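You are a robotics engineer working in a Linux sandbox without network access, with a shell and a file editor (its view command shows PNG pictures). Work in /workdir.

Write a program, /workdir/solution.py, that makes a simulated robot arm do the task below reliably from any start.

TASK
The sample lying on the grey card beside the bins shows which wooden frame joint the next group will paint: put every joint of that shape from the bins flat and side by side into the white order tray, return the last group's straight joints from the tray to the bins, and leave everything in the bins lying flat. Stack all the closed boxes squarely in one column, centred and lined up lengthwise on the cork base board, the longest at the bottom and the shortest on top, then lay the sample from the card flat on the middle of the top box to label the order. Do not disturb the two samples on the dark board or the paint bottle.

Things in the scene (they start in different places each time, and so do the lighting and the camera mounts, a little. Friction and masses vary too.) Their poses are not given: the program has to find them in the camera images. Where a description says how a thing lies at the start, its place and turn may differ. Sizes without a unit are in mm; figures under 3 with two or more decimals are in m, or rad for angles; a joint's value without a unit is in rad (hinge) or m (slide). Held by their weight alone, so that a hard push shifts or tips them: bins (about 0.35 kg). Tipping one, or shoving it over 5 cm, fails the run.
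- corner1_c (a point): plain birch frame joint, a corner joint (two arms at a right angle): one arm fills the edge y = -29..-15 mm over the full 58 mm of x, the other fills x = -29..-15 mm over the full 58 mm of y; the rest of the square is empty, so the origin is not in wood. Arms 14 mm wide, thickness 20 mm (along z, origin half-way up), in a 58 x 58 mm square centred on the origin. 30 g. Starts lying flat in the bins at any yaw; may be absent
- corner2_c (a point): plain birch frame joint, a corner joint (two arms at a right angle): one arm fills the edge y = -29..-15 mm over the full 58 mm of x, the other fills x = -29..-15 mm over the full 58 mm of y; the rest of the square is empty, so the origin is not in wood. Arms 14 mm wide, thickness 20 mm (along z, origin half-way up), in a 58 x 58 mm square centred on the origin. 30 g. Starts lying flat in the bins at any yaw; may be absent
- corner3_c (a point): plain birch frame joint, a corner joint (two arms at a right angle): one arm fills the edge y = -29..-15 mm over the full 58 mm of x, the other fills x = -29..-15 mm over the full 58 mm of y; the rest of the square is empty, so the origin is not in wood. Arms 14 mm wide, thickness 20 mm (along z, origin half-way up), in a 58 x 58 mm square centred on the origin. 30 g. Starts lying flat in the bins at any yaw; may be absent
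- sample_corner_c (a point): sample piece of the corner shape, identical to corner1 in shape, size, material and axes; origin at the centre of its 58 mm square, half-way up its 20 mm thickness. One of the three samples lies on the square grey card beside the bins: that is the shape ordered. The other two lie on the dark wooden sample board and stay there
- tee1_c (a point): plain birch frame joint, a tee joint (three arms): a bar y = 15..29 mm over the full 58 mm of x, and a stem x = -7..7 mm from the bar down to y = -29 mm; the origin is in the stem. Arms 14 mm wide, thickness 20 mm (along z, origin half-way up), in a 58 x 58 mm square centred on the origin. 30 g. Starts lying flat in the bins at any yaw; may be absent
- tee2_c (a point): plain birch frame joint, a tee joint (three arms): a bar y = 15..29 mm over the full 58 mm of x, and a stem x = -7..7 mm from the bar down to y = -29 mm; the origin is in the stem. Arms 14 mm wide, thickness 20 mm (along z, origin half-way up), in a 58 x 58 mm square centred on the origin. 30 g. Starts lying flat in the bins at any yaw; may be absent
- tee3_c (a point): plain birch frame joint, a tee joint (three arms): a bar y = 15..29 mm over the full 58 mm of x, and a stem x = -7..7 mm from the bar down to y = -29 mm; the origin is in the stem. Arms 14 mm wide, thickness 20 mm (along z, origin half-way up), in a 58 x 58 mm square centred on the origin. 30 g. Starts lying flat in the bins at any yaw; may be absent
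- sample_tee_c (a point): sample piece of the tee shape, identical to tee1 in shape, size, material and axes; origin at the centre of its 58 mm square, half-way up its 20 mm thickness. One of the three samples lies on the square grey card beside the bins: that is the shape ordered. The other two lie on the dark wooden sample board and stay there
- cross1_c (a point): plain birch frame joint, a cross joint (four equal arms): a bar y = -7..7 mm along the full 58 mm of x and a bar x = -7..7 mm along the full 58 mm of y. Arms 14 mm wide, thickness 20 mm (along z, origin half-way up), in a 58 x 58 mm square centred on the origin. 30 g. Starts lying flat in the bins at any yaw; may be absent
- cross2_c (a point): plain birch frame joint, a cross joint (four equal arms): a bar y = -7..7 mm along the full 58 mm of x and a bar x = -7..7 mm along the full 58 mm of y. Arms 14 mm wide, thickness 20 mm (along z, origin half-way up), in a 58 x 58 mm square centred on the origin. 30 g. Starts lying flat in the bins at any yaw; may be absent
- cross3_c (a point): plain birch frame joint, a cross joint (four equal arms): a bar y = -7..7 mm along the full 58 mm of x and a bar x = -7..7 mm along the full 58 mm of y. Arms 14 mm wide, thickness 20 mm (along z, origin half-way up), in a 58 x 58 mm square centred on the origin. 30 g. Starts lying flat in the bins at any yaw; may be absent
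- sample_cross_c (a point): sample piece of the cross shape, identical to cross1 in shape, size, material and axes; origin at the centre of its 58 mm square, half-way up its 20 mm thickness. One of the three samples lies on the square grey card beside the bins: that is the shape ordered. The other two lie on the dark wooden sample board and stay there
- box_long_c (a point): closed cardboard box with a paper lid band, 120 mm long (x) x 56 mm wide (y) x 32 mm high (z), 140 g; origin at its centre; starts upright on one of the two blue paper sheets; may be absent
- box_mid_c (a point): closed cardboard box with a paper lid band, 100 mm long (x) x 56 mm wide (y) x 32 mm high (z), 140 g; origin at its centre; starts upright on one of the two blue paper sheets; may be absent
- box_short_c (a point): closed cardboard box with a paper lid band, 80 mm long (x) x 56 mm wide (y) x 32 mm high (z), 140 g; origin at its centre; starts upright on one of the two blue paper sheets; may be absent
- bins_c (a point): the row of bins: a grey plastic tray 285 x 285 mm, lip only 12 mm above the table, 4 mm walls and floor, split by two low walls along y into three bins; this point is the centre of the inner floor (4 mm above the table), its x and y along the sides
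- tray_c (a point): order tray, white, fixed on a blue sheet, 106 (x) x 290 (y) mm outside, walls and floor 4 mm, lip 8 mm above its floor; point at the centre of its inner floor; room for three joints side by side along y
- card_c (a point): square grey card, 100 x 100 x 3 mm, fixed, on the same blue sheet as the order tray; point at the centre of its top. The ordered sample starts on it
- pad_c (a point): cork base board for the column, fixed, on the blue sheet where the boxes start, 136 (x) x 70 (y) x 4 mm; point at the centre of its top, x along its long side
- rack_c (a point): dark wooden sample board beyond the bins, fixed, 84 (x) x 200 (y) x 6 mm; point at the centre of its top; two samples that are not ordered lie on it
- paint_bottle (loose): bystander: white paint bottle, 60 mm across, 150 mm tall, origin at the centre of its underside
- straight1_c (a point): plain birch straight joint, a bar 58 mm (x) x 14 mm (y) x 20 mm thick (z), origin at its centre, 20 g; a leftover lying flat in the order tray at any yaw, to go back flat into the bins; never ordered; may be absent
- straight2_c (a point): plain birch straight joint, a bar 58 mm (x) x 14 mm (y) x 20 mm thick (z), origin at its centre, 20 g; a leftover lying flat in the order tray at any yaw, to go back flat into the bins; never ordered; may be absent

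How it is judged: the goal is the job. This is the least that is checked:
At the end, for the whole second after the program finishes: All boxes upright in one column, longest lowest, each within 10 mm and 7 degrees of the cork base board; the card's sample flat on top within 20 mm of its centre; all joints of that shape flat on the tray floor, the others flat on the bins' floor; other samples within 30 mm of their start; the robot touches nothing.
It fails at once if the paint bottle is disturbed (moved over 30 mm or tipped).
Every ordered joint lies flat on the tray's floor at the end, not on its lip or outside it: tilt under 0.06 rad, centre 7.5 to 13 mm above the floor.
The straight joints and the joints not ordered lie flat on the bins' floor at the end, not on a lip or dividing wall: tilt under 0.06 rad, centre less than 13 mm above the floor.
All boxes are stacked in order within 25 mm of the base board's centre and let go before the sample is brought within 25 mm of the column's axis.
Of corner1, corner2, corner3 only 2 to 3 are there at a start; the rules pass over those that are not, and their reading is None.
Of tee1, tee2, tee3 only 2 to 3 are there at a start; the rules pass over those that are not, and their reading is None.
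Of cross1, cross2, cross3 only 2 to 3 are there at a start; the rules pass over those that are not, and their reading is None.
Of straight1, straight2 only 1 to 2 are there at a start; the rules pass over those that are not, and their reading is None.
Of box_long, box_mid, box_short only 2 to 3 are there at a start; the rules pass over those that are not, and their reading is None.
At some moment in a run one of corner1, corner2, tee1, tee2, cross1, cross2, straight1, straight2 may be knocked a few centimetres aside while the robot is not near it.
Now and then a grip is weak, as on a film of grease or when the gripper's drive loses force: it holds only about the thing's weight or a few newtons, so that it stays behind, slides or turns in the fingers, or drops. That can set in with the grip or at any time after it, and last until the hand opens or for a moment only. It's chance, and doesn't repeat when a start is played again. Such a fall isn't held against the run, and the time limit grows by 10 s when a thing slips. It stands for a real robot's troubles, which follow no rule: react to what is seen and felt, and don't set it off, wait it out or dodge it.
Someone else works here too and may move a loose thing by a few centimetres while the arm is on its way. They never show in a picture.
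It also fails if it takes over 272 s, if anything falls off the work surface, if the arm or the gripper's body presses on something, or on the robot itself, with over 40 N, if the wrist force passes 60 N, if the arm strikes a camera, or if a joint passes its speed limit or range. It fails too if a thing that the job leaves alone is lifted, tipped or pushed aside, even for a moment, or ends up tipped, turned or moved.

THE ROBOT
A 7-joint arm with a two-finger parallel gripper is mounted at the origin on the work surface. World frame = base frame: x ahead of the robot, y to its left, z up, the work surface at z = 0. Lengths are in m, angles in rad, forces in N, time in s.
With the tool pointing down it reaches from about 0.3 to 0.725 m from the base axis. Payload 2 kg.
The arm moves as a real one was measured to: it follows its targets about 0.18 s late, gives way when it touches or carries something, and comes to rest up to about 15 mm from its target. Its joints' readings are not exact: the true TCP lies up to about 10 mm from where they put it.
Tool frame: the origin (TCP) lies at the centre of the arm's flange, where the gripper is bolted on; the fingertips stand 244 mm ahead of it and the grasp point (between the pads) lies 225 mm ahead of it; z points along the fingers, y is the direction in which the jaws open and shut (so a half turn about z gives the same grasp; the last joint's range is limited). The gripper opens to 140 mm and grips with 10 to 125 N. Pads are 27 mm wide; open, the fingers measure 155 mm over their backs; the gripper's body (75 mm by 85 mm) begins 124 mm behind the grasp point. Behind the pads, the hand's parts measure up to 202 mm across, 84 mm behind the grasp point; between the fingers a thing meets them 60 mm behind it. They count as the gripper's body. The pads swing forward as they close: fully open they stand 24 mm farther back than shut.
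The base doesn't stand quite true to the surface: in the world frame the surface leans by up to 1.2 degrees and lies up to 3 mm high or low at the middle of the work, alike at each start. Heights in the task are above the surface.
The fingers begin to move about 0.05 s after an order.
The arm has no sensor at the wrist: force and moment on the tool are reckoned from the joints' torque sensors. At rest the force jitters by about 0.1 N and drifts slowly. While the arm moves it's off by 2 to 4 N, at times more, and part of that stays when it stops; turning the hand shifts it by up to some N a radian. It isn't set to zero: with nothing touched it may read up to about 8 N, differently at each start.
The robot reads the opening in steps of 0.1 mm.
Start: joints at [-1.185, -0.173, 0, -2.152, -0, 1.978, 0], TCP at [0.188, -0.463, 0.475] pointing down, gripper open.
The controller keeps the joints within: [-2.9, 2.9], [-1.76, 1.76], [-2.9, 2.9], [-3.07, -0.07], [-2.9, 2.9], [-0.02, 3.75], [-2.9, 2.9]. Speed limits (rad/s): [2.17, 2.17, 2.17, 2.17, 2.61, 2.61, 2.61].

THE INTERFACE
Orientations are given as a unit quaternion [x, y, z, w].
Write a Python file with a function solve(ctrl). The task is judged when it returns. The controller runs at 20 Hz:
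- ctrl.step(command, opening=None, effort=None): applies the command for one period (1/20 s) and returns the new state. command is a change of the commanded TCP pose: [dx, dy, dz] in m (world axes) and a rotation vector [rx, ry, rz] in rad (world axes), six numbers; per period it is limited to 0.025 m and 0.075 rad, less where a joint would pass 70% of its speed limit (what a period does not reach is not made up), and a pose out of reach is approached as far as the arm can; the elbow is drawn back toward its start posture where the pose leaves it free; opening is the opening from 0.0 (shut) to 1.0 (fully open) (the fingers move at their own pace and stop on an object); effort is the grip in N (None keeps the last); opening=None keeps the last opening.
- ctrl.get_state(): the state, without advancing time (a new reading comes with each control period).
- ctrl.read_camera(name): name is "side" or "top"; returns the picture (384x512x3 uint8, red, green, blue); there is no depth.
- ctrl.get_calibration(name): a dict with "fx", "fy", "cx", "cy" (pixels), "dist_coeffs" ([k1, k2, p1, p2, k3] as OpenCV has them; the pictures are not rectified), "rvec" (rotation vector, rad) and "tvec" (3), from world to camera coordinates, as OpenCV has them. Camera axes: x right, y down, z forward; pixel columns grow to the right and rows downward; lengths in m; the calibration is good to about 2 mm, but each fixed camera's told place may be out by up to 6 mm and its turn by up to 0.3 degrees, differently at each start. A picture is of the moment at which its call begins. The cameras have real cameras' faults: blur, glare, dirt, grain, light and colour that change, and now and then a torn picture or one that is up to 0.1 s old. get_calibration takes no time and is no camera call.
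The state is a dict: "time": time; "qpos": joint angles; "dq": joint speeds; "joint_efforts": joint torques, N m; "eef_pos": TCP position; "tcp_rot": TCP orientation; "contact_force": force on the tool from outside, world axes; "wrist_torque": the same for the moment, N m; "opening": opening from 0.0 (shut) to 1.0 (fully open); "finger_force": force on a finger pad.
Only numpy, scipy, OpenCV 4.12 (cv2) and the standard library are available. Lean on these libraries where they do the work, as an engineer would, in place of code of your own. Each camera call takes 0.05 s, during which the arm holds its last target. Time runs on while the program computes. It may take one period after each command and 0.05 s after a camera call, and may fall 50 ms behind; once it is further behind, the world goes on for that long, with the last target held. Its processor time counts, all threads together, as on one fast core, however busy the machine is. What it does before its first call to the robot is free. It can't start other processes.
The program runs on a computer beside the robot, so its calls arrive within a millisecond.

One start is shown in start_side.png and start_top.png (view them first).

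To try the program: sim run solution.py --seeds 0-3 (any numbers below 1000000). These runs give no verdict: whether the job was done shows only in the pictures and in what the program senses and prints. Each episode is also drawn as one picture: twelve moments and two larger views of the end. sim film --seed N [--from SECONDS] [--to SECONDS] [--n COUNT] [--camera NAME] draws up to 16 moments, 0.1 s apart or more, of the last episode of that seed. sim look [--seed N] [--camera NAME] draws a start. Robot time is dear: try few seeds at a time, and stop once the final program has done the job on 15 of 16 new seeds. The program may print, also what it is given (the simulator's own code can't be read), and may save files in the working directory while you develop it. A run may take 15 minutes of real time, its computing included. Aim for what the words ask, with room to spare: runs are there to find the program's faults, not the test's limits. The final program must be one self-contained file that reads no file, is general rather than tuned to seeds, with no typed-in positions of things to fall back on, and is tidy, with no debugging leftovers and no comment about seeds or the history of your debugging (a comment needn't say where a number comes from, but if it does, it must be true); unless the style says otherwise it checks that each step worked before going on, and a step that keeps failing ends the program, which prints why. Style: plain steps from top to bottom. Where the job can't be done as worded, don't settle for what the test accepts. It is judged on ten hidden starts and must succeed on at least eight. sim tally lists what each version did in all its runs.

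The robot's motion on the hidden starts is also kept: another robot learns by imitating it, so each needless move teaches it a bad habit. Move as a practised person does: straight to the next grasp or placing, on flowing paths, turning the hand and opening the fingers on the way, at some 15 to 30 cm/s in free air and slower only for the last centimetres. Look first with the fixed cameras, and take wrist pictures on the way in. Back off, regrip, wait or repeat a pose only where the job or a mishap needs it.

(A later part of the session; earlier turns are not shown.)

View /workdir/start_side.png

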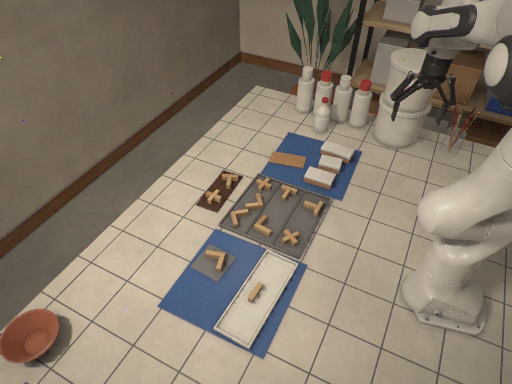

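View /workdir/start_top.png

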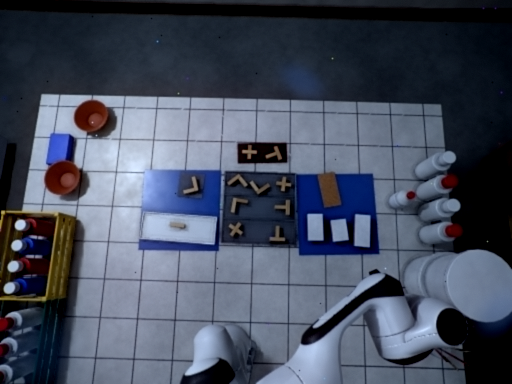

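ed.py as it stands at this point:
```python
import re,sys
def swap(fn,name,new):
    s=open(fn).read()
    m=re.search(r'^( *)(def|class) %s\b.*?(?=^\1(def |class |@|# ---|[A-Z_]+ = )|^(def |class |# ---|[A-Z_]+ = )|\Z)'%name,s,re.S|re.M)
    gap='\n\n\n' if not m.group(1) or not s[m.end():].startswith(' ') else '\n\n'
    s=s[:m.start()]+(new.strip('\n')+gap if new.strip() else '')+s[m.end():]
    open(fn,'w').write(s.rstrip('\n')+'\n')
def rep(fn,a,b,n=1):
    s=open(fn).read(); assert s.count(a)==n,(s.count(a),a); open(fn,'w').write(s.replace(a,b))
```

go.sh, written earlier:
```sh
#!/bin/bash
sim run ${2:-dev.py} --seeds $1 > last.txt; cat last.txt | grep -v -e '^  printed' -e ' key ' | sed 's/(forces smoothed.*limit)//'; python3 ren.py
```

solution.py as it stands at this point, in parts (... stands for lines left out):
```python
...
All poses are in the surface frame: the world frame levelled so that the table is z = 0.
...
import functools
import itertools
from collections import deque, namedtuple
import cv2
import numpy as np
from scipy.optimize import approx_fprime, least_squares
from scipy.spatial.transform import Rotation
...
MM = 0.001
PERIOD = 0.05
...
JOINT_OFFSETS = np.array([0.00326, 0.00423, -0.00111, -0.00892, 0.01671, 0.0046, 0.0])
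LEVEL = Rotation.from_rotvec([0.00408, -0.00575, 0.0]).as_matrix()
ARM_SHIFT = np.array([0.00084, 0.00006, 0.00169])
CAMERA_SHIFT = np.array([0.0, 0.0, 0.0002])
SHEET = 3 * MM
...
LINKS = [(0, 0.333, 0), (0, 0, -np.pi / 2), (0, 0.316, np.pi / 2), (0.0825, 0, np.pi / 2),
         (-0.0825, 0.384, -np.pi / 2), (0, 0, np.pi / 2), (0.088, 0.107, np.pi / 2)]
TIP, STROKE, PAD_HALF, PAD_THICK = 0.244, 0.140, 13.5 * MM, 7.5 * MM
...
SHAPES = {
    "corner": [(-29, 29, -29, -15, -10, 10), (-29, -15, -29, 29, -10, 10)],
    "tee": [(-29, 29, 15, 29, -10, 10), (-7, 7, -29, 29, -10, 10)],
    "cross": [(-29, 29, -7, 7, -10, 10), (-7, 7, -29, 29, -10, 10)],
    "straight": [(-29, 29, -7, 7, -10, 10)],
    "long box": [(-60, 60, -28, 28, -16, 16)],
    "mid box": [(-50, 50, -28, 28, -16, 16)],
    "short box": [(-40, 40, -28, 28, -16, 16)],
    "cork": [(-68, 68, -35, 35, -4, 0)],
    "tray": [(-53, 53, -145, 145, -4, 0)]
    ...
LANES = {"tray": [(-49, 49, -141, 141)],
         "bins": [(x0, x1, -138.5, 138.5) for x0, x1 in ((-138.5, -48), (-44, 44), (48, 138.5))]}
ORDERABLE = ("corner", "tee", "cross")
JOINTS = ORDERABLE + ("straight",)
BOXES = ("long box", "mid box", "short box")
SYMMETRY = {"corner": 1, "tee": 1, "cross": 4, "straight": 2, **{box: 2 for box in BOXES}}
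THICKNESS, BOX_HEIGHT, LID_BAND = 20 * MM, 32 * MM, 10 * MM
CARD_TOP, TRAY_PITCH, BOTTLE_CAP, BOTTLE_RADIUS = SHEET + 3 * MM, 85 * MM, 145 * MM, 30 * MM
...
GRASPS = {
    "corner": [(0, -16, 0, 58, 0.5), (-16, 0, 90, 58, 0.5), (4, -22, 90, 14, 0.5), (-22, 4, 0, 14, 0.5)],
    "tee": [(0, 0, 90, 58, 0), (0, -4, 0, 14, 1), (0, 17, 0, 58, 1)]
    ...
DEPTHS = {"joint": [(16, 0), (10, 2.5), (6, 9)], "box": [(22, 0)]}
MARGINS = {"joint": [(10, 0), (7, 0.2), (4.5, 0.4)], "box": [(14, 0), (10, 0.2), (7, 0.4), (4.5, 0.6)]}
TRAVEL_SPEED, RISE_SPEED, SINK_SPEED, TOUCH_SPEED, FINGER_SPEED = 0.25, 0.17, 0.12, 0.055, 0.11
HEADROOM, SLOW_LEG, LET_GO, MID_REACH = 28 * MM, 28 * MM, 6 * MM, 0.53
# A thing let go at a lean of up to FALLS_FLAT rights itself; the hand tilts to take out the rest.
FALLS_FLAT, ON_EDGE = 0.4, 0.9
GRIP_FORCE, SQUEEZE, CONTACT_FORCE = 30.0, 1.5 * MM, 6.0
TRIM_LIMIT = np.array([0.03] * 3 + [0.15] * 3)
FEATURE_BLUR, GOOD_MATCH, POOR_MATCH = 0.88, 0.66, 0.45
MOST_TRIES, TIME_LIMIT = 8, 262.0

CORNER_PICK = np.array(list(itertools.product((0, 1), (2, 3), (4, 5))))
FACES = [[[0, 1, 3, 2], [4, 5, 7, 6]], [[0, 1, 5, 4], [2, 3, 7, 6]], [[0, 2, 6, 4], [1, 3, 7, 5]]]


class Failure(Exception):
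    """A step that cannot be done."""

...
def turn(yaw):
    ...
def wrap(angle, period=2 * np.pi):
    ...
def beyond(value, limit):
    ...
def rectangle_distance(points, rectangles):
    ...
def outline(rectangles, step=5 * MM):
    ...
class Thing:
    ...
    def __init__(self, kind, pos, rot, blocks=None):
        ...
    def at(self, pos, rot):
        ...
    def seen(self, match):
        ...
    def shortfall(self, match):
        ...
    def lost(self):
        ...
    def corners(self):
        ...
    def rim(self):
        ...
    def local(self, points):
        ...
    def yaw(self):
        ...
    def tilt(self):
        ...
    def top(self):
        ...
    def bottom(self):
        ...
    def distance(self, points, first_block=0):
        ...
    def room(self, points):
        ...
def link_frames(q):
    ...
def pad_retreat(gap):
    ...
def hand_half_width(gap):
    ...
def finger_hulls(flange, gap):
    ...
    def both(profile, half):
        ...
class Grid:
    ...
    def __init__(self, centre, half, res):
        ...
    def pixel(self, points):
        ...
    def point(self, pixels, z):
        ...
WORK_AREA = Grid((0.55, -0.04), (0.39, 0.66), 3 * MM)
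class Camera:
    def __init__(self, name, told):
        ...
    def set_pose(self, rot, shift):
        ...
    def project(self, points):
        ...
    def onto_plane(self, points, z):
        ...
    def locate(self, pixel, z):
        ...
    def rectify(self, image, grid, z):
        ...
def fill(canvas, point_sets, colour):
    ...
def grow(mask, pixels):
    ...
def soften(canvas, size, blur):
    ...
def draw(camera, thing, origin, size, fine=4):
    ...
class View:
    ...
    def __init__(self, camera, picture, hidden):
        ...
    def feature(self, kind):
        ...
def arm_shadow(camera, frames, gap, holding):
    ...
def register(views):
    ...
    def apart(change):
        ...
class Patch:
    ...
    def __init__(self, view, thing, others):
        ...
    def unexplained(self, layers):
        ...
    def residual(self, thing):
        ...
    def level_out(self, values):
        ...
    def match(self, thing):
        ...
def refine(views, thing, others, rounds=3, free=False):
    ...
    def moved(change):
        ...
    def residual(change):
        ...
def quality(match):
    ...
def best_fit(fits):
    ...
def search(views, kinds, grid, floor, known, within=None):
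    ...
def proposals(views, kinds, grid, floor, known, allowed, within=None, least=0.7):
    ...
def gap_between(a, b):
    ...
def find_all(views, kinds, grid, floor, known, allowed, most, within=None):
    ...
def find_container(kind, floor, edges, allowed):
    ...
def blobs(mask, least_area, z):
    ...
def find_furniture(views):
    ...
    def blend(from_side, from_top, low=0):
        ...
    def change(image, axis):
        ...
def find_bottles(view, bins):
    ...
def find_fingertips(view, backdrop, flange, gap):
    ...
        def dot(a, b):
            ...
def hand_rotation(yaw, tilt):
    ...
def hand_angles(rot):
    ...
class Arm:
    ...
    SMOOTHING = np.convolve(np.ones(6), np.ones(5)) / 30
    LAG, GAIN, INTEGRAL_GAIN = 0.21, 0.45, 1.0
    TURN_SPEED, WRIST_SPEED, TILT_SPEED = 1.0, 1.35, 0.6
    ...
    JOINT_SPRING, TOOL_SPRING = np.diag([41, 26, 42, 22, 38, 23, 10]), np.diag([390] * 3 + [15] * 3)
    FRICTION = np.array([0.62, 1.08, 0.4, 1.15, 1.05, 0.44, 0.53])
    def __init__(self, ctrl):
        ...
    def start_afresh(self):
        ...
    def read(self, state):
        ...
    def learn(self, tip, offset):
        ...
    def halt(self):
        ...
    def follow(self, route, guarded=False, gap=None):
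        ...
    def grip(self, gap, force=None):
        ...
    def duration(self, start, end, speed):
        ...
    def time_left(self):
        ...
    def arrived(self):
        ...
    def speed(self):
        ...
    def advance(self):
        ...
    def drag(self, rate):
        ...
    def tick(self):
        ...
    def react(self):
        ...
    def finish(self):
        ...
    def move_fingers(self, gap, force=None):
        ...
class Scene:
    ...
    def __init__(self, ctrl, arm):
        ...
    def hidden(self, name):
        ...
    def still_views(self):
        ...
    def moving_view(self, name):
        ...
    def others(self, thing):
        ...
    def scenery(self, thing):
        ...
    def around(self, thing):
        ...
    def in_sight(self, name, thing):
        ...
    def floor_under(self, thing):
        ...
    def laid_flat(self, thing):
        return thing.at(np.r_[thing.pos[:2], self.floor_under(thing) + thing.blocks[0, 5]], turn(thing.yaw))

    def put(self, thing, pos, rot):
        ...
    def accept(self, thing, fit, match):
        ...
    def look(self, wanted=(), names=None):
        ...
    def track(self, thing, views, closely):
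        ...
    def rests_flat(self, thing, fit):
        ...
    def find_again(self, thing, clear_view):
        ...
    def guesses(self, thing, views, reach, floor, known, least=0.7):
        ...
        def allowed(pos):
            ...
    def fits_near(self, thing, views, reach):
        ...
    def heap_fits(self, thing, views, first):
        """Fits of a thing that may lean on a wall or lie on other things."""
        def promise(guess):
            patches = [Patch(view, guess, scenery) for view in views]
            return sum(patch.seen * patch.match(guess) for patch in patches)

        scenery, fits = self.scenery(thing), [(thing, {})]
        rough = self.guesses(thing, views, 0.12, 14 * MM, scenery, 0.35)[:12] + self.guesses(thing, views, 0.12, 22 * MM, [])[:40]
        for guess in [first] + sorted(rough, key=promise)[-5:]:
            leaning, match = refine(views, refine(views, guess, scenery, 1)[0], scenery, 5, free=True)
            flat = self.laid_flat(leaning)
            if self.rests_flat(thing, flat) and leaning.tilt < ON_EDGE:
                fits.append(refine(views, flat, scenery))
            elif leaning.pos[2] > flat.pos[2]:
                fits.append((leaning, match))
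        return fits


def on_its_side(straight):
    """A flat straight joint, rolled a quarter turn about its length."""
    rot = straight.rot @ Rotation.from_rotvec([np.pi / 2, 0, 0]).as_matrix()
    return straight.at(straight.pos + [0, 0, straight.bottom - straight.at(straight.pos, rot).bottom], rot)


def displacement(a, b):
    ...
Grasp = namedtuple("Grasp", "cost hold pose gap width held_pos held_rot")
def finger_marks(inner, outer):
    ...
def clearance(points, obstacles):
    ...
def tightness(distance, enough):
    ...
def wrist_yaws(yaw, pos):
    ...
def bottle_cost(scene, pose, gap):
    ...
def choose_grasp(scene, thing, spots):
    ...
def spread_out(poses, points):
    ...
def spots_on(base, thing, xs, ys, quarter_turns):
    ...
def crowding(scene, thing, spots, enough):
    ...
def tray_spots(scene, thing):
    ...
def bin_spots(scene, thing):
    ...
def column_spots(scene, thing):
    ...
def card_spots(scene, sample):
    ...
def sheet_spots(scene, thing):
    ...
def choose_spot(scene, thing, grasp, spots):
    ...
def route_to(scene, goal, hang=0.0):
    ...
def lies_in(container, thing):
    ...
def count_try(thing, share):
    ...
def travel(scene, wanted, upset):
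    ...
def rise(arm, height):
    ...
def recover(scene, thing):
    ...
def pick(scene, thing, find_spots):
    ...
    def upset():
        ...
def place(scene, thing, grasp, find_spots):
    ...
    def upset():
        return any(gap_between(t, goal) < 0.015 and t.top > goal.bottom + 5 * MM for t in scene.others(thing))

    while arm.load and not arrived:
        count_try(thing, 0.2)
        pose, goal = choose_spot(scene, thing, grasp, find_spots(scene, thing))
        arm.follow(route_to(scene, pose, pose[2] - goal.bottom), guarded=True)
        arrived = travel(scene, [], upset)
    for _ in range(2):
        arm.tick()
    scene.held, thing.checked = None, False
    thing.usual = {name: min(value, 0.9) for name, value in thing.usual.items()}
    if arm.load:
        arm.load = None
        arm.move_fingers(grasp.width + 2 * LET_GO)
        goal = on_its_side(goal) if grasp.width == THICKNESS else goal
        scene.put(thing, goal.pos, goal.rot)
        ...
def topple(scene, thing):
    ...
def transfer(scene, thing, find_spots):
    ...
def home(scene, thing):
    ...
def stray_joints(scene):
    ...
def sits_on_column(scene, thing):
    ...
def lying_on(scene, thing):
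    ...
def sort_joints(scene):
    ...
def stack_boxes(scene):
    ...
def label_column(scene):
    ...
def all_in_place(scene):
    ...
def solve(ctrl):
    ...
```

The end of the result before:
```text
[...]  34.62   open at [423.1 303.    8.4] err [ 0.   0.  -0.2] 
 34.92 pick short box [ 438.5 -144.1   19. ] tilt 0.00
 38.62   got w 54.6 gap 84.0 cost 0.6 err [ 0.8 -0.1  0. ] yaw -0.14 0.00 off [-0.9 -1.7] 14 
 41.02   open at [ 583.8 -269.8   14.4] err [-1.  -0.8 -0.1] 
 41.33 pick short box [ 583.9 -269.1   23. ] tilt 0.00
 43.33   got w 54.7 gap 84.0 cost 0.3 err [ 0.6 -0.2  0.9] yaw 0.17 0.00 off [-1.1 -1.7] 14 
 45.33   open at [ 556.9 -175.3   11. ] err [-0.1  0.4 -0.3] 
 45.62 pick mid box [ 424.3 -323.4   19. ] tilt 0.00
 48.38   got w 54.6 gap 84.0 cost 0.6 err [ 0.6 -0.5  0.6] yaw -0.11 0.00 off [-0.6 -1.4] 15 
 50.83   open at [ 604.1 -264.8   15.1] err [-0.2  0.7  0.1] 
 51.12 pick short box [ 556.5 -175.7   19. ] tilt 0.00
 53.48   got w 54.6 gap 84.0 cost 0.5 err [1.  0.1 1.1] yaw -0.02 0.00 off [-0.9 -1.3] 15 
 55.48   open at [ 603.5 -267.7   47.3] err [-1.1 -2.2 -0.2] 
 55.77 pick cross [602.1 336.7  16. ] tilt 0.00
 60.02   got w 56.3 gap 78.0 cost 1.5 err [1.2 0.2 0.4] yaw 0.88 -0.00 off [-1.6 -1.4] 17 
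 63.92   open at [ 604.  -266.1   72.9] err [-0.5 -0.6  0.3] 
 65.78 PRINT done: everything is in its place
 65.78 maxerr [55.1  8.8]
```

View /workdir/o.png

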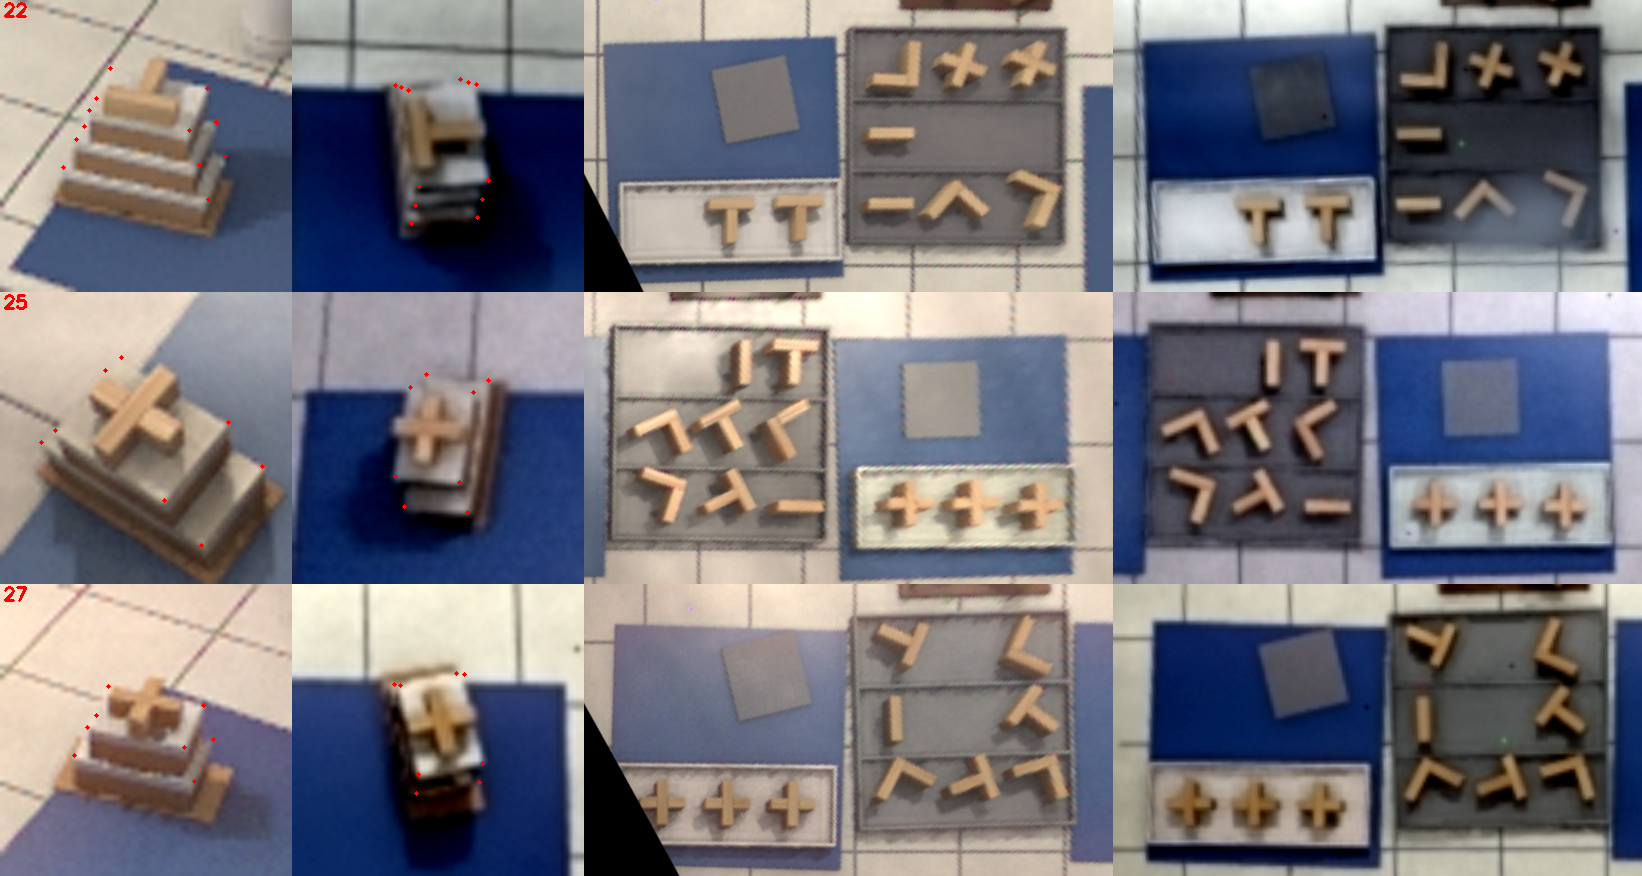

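```bash
cd /workdir && export OPENBLAS_NUM_THREADS=1 && cat > x_edge2.py <<'EOF'
def _sort(scene,_old=S['sort_joints']):
    arm=scene.arm;t=min([j for j in scene.joints if j.kind==scene.sample.kind],key=lambda j:j.pos[0])
    def side(sc,th):
        p=np.r_[scene.tray_sheet.pos[:2]+[.05,0],.013,0,0];p[1]+=.08*np.sign(scene.tray_sheet.pos[1]-scene.card_centre[1]);p[3]=np.arctan2(p[1],p[0])+(np.pi/2 if th.kind=='tee' else 0);return np.array([p,p+[0,0,0,np.pi,0]])
    S['transfer'](scene,t,side)
    b=np.arctan2(t.pos[1],t.pos[0]);p=np.r_[t.pos[:2],.015,b+np.pi/2,-.6]
    arm.follow(S['route_to'](scene,p),guarded=True,gap=.085);arm.finish();arm.move_fingers(0,30);say('edge grip',mm(arm.gap));scene.held=t
    p=p+[0,0,.012,0,1.5];arm.follow(S['route_to'](scene,p,.03),guarded=True);arm.finish();arm.move_fingers(.085);scene.held=None
    arm.follow([(np.r_[p[:2],.12,p[3:]],.15),(np.r_[p[:2],.12,p[3],0],.15)]);arm.finish();S['recover'](scene,t)
    while not S['lies_in'](scene.tray,t): say('transfer tilt %.2f'%t.tilt);S['transfer'](scene,t,S['tray_spots'])
    raise S['Failure']('test over')
S['sort_joints']=_sort
EOF
echo '{"extra":"x_edge2.py"}' > inject.json; ./go.sh 22,27;  for k in 22 27; do echo == $k; grep -v -e "miss 0 first" r/s$k.txt | cut -c1-150; done
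```

```text
seed 22: ran (32.12 s, 1.17 s of it while the program computed)
  peaks : {'wrist_N': 4.77, 'joint_speed': 0.47}
    1.2 ordered: tee
    30.4 stopped: test over
seed 27: ran (33.98 s, 2.03 s of it while the program computed)
  peaks : {'wrist_N': 6.27, 'joint_speed': 0.48}
    1.2 ordered: cross
    32.1 stopped: the cross cannot be found
seed 22 drawn, picture: /workdir/pics/film_78_22.png
seed 27 drawn, picture: /workdir/pics/film_78_27.png
2 run
== 22
  1.19 PRINT ordered: tee
  1.19 pick tee [529.8  79.4  14. ] tilt 0.00
  5.34   got w 56.5 gap 78.0 cost 2.5 err [ 1.   0.6 -1.1] yaw -0.19 0.00 off [-2.  -3.3] 3 
  8.24   open at [547.1 400.2   3.2] err [-0.1 -0.6  0.1] 
 14.49 edge grip 56.1
 18.69   open at [546.2 409.   31.4] err [-1.   8.1 28.3] 
 22.19 recover tee [546.7 401.6  13. ] tilt 0.00 {'side': 0.9, 'top': 0.9}
 22.87   find_again True
 22.87   recovered tee [539.9 410.2  13. ] tilt 0.00 {'side': 0.97, 'top': 0.9}
 22.87 transfer tilt 0.00
 22.87 pick tee [539.9 410.2  13. ] tilt 0.00
 24.72   got w 56.5 gap 78.0 cost 5.9 err [-3.1 -3.5 -2.3] yaw 2.15 -0.00 off [-1.8 -3.2] 4 
 30.07   open at [413.3 312.9   6.2] err [-0.3 -4.2  0.3] 
 30.37 PRINT stopped: test over
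 30.37 maxerr [17.5 17.1]
== 27
  1.21 PRINT ordered: cross
  1.21 pick cross [528.9 162.6  14. ] tilt 0.00
  5.67   got w 56.2 gap 78.0 cost 4.2 err [ 0.6  0.6 -1. ] yaw -0.73 -0.00 off [ 0.4 -2.3] 2 
  8.53   open at [545.7 461.4   8.8] err [-0.   0.2 -0.3] 
 15.12 edge grip 11.9
 19.32   open at [526.7 455.   41.9] err [-19.   -6.2  32.8] 
 22.73 recover cross [545.7 461.2  13. ] tilt 0.00 {'side': 0.9, 'top': 0.84}
 23.25   find_again False
 26.33   find_again False
 28.99   find_again False
 32.12   find_again False
 32.12 PRINT stopped: the cross cannot be found
 32.12 maxerr [33.2 17.8]
```

```bash
cd /workdir && export OPENBLAS_NUM_THREADS=1 && python3 b6.py s27 25.6,545,461 28.3,545,461
```

View /workdir/o.png

```text
[22.8, 25.7, 28.3, 31.5]
25.6 cross False [545.67 461.21  13.  ] tilt 0.00 {'side': 0.9, 'top': 0.9} 0.28 s
28.3 cross False [545.67 461.21  13.  ] tilt 0.00 {'side': 0.9, 'top': 0.9} 0.31 s
```

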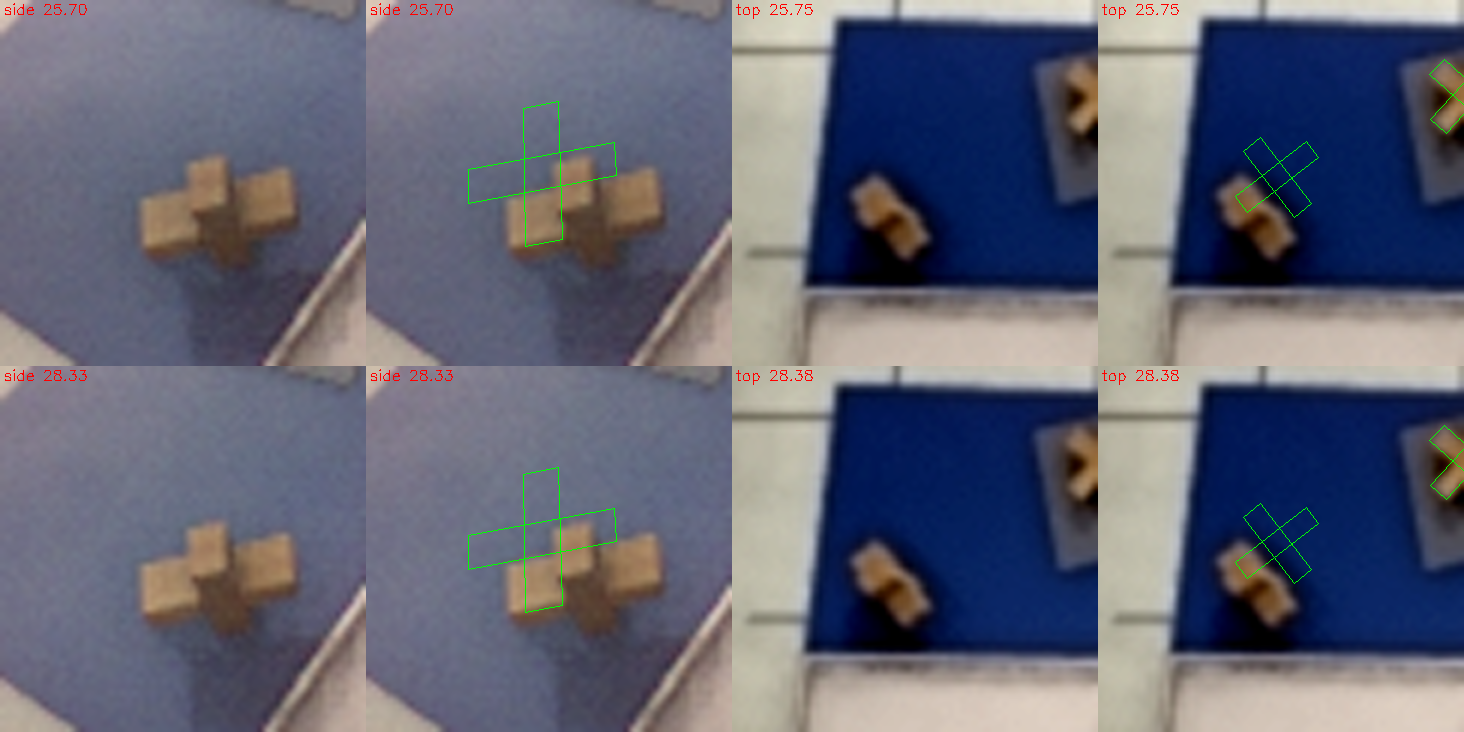

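```bash
cd /workdir && export OPENBLAS_NUM_THREADS=1 && cat > e15.py <<'EOF'
from ed import *
f='solution.py'
rep(f,"""        for guess in [first] + sorted(rough""","""        if thing.kind in ORDERABLE:
            # On edge, a joint looks like a straight one from above.
            bars = self.guesses(Thing("straight", thing.pos, thing.rot), views[1:], 0.12, 24 * MM, scenery)[:2]
            for bar, angle in itertools.product(bars, np.arange(8) * np.pi / 4):
                rough.append(stood_on(thing.at(bar.pos, bar.rot @ QUARTER_ROLL @ turn(angle)), self.floor_under(bar)))
        for guess in [first] + sorted(rough""")
swap(f,'on_its_side','''
def stood_on(thing, floor):
    return thing.at(thing.pos + [0, 0, floor - thing.bottom], thing.rot)
''')
rep(f,"""        goal = on_its_side(goal) if grasp.width == THICKNESS else goal
""","""        if grasp.width == THICKNESS:
            goal = stood_on(goal.at(goal.pos, goal.rot @ QUARTER_ROLL), goal.bottom)
""")
rep(f,"return thing.at(np.r_[thing.pos[:2], self.floor_under(thing) + thing.blocks[0, 5]], turn(thing.yaw))","return stood_on(thing.at(thing.pos, turn(thing.yaw)), self.floor_under(thing))")
rep(f,"CORNER_PICK = ","QUARTER_ROLL = np.array([[1, 0, 0], [0, 0, -1], [0, 1, 0]])\nCORNER_PICK = ")
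rep(f,'"""Fits of a thing that may lean on a wall or lie on other things."""','"""Fits of a thing that may lean on a wall, lie on other things or stand on edge."""')
EOF
python3 e15.py; python3 b6.py s27 25.6,545,461 28.3,545,461;  python3 b6.py s12 9.7,414,96; python3 b6.py s18 10.5,545,75 25.7,617,-22 63.9,458,312; ./go.sh 27; grep -v -e "miss 0 first" r/s27.txt | cut -c1-150
```

```text
[22.8, 25.7, 28.3, 31.5]
25.6 cross True [514.93 469.03  32.16] tilt 1.56 {'side': np.float64(0.9734538180202987), 'top': np.float64(0.7994346043591831)} 0.47 s
28.3 cross True [515.46 468.73  31.13] tilt 1.54 {'side': np.float64(0.9788352721661346), 'top': np.float64(0.8091818964649047)} 0.45 s
[7.1, 9.6, 14.1, 16.2, 20.9, 22.9, 27.7, 29.7, 32.7, 34.7, 37.7, 39.7, 42.7, 44.8, 47.8, 49.9, 52.9, 54.9, 57.9, 59.9, 62.9, 64.9]
9.7 tee True [417.35  73.95  33.32] tilt 0.04 {'side': np.float64(0.9091344112523988), 'top': np.float64(0.8099231243658548)} 0.69 s
[7.5, 10.3, 22.8, 25.5, 31.0, 33.7, 61.0, 63.5, 69.9, 72.7, 78.5, 88.5, 101.2]
10.5 corner True [557.03  97.58  18.44] tilt 0.13 {'side': np.float64(0.9806991094572377), 'top': np.float64(0.8774554151728569)} 1.03 s
25.7 straight True [576.94 -25.72  19.67] tilt 0.34 {'side': np.float64(0.9724023396758706), 'top': np.float64(0.8908343615240275)} 0.54 s
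63.9 corner True [451.25 298.79  19.49] tilt 0.10 {'side': np.float64(0.9315565143998044), 'top': np.float64(0.8940461244947172)} 0.77 s
seed 27: ran (38.6 s, 1.75 s of it while the program computed)
  peaks : {'wrist_N': 7.19, 'joint_speed': 0.48}
    1.3 ordered: cross
    36.8 stopped: test over
seed 27 drawn, picture: /workdir/pics/film_79_27.png
1 run
  1.26 PRINT ordered: cross
  1.26 pick cross [528.9 162.6  14. ] tilt 0.00
  5.72   got w 56.2 gap 78.0 cost 4.2 err [ 0.6  0.6 -1. ] yaw -0.73 -0.00 off [-0.3 -2.2] 3 
  8.57   open at [545.7 461.4   8.8] err [-0.   0.2 -0.3] 
 15.18 edge grip 11.9
 19.38   open at [526.  454.2  43.1] err [-19.7  -6.9  33.9] 
 22.77 recover cross [545.7 461.2  13. ] tilt 0.00 {'side': 0.9, 'top': 0.84}
 23.29   find_again False
 26.45   find_again True
 26.45   recovered cross [518.5 463.9  32.4] tilt 1.55 {'side': 0.98, 'top': 0.8}
 26.45 transfer tilt 1.55
 30.90 recover cross [518.5 463.9  32.4] tilt 1.55 {'side': 0.98, 'top': 0.8}
 32.25   find_again True
 32.25   recovered cross [543.8 434.9  13. ] tilt 0.00 {'side': 0.95, 'top': 0.8}
 32.25 transfer tilt 0.00
 32.25 pick cross [543.8 434.9  13. ] tilt 0.00
 34.15   got w 56.3 gap 78.0 cost 0.9 err [-8.2 -6.7 -2.2] yaw 0.67 -0.00 off [-0.1 -2.5] 3 
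 36.45   open at [400.5 377.5   6.2] err [ -6.5 -10.7   0.1] 
 36.75 PRINT stopped: test over
 36.75 maxerr [34.2 17.9]
```

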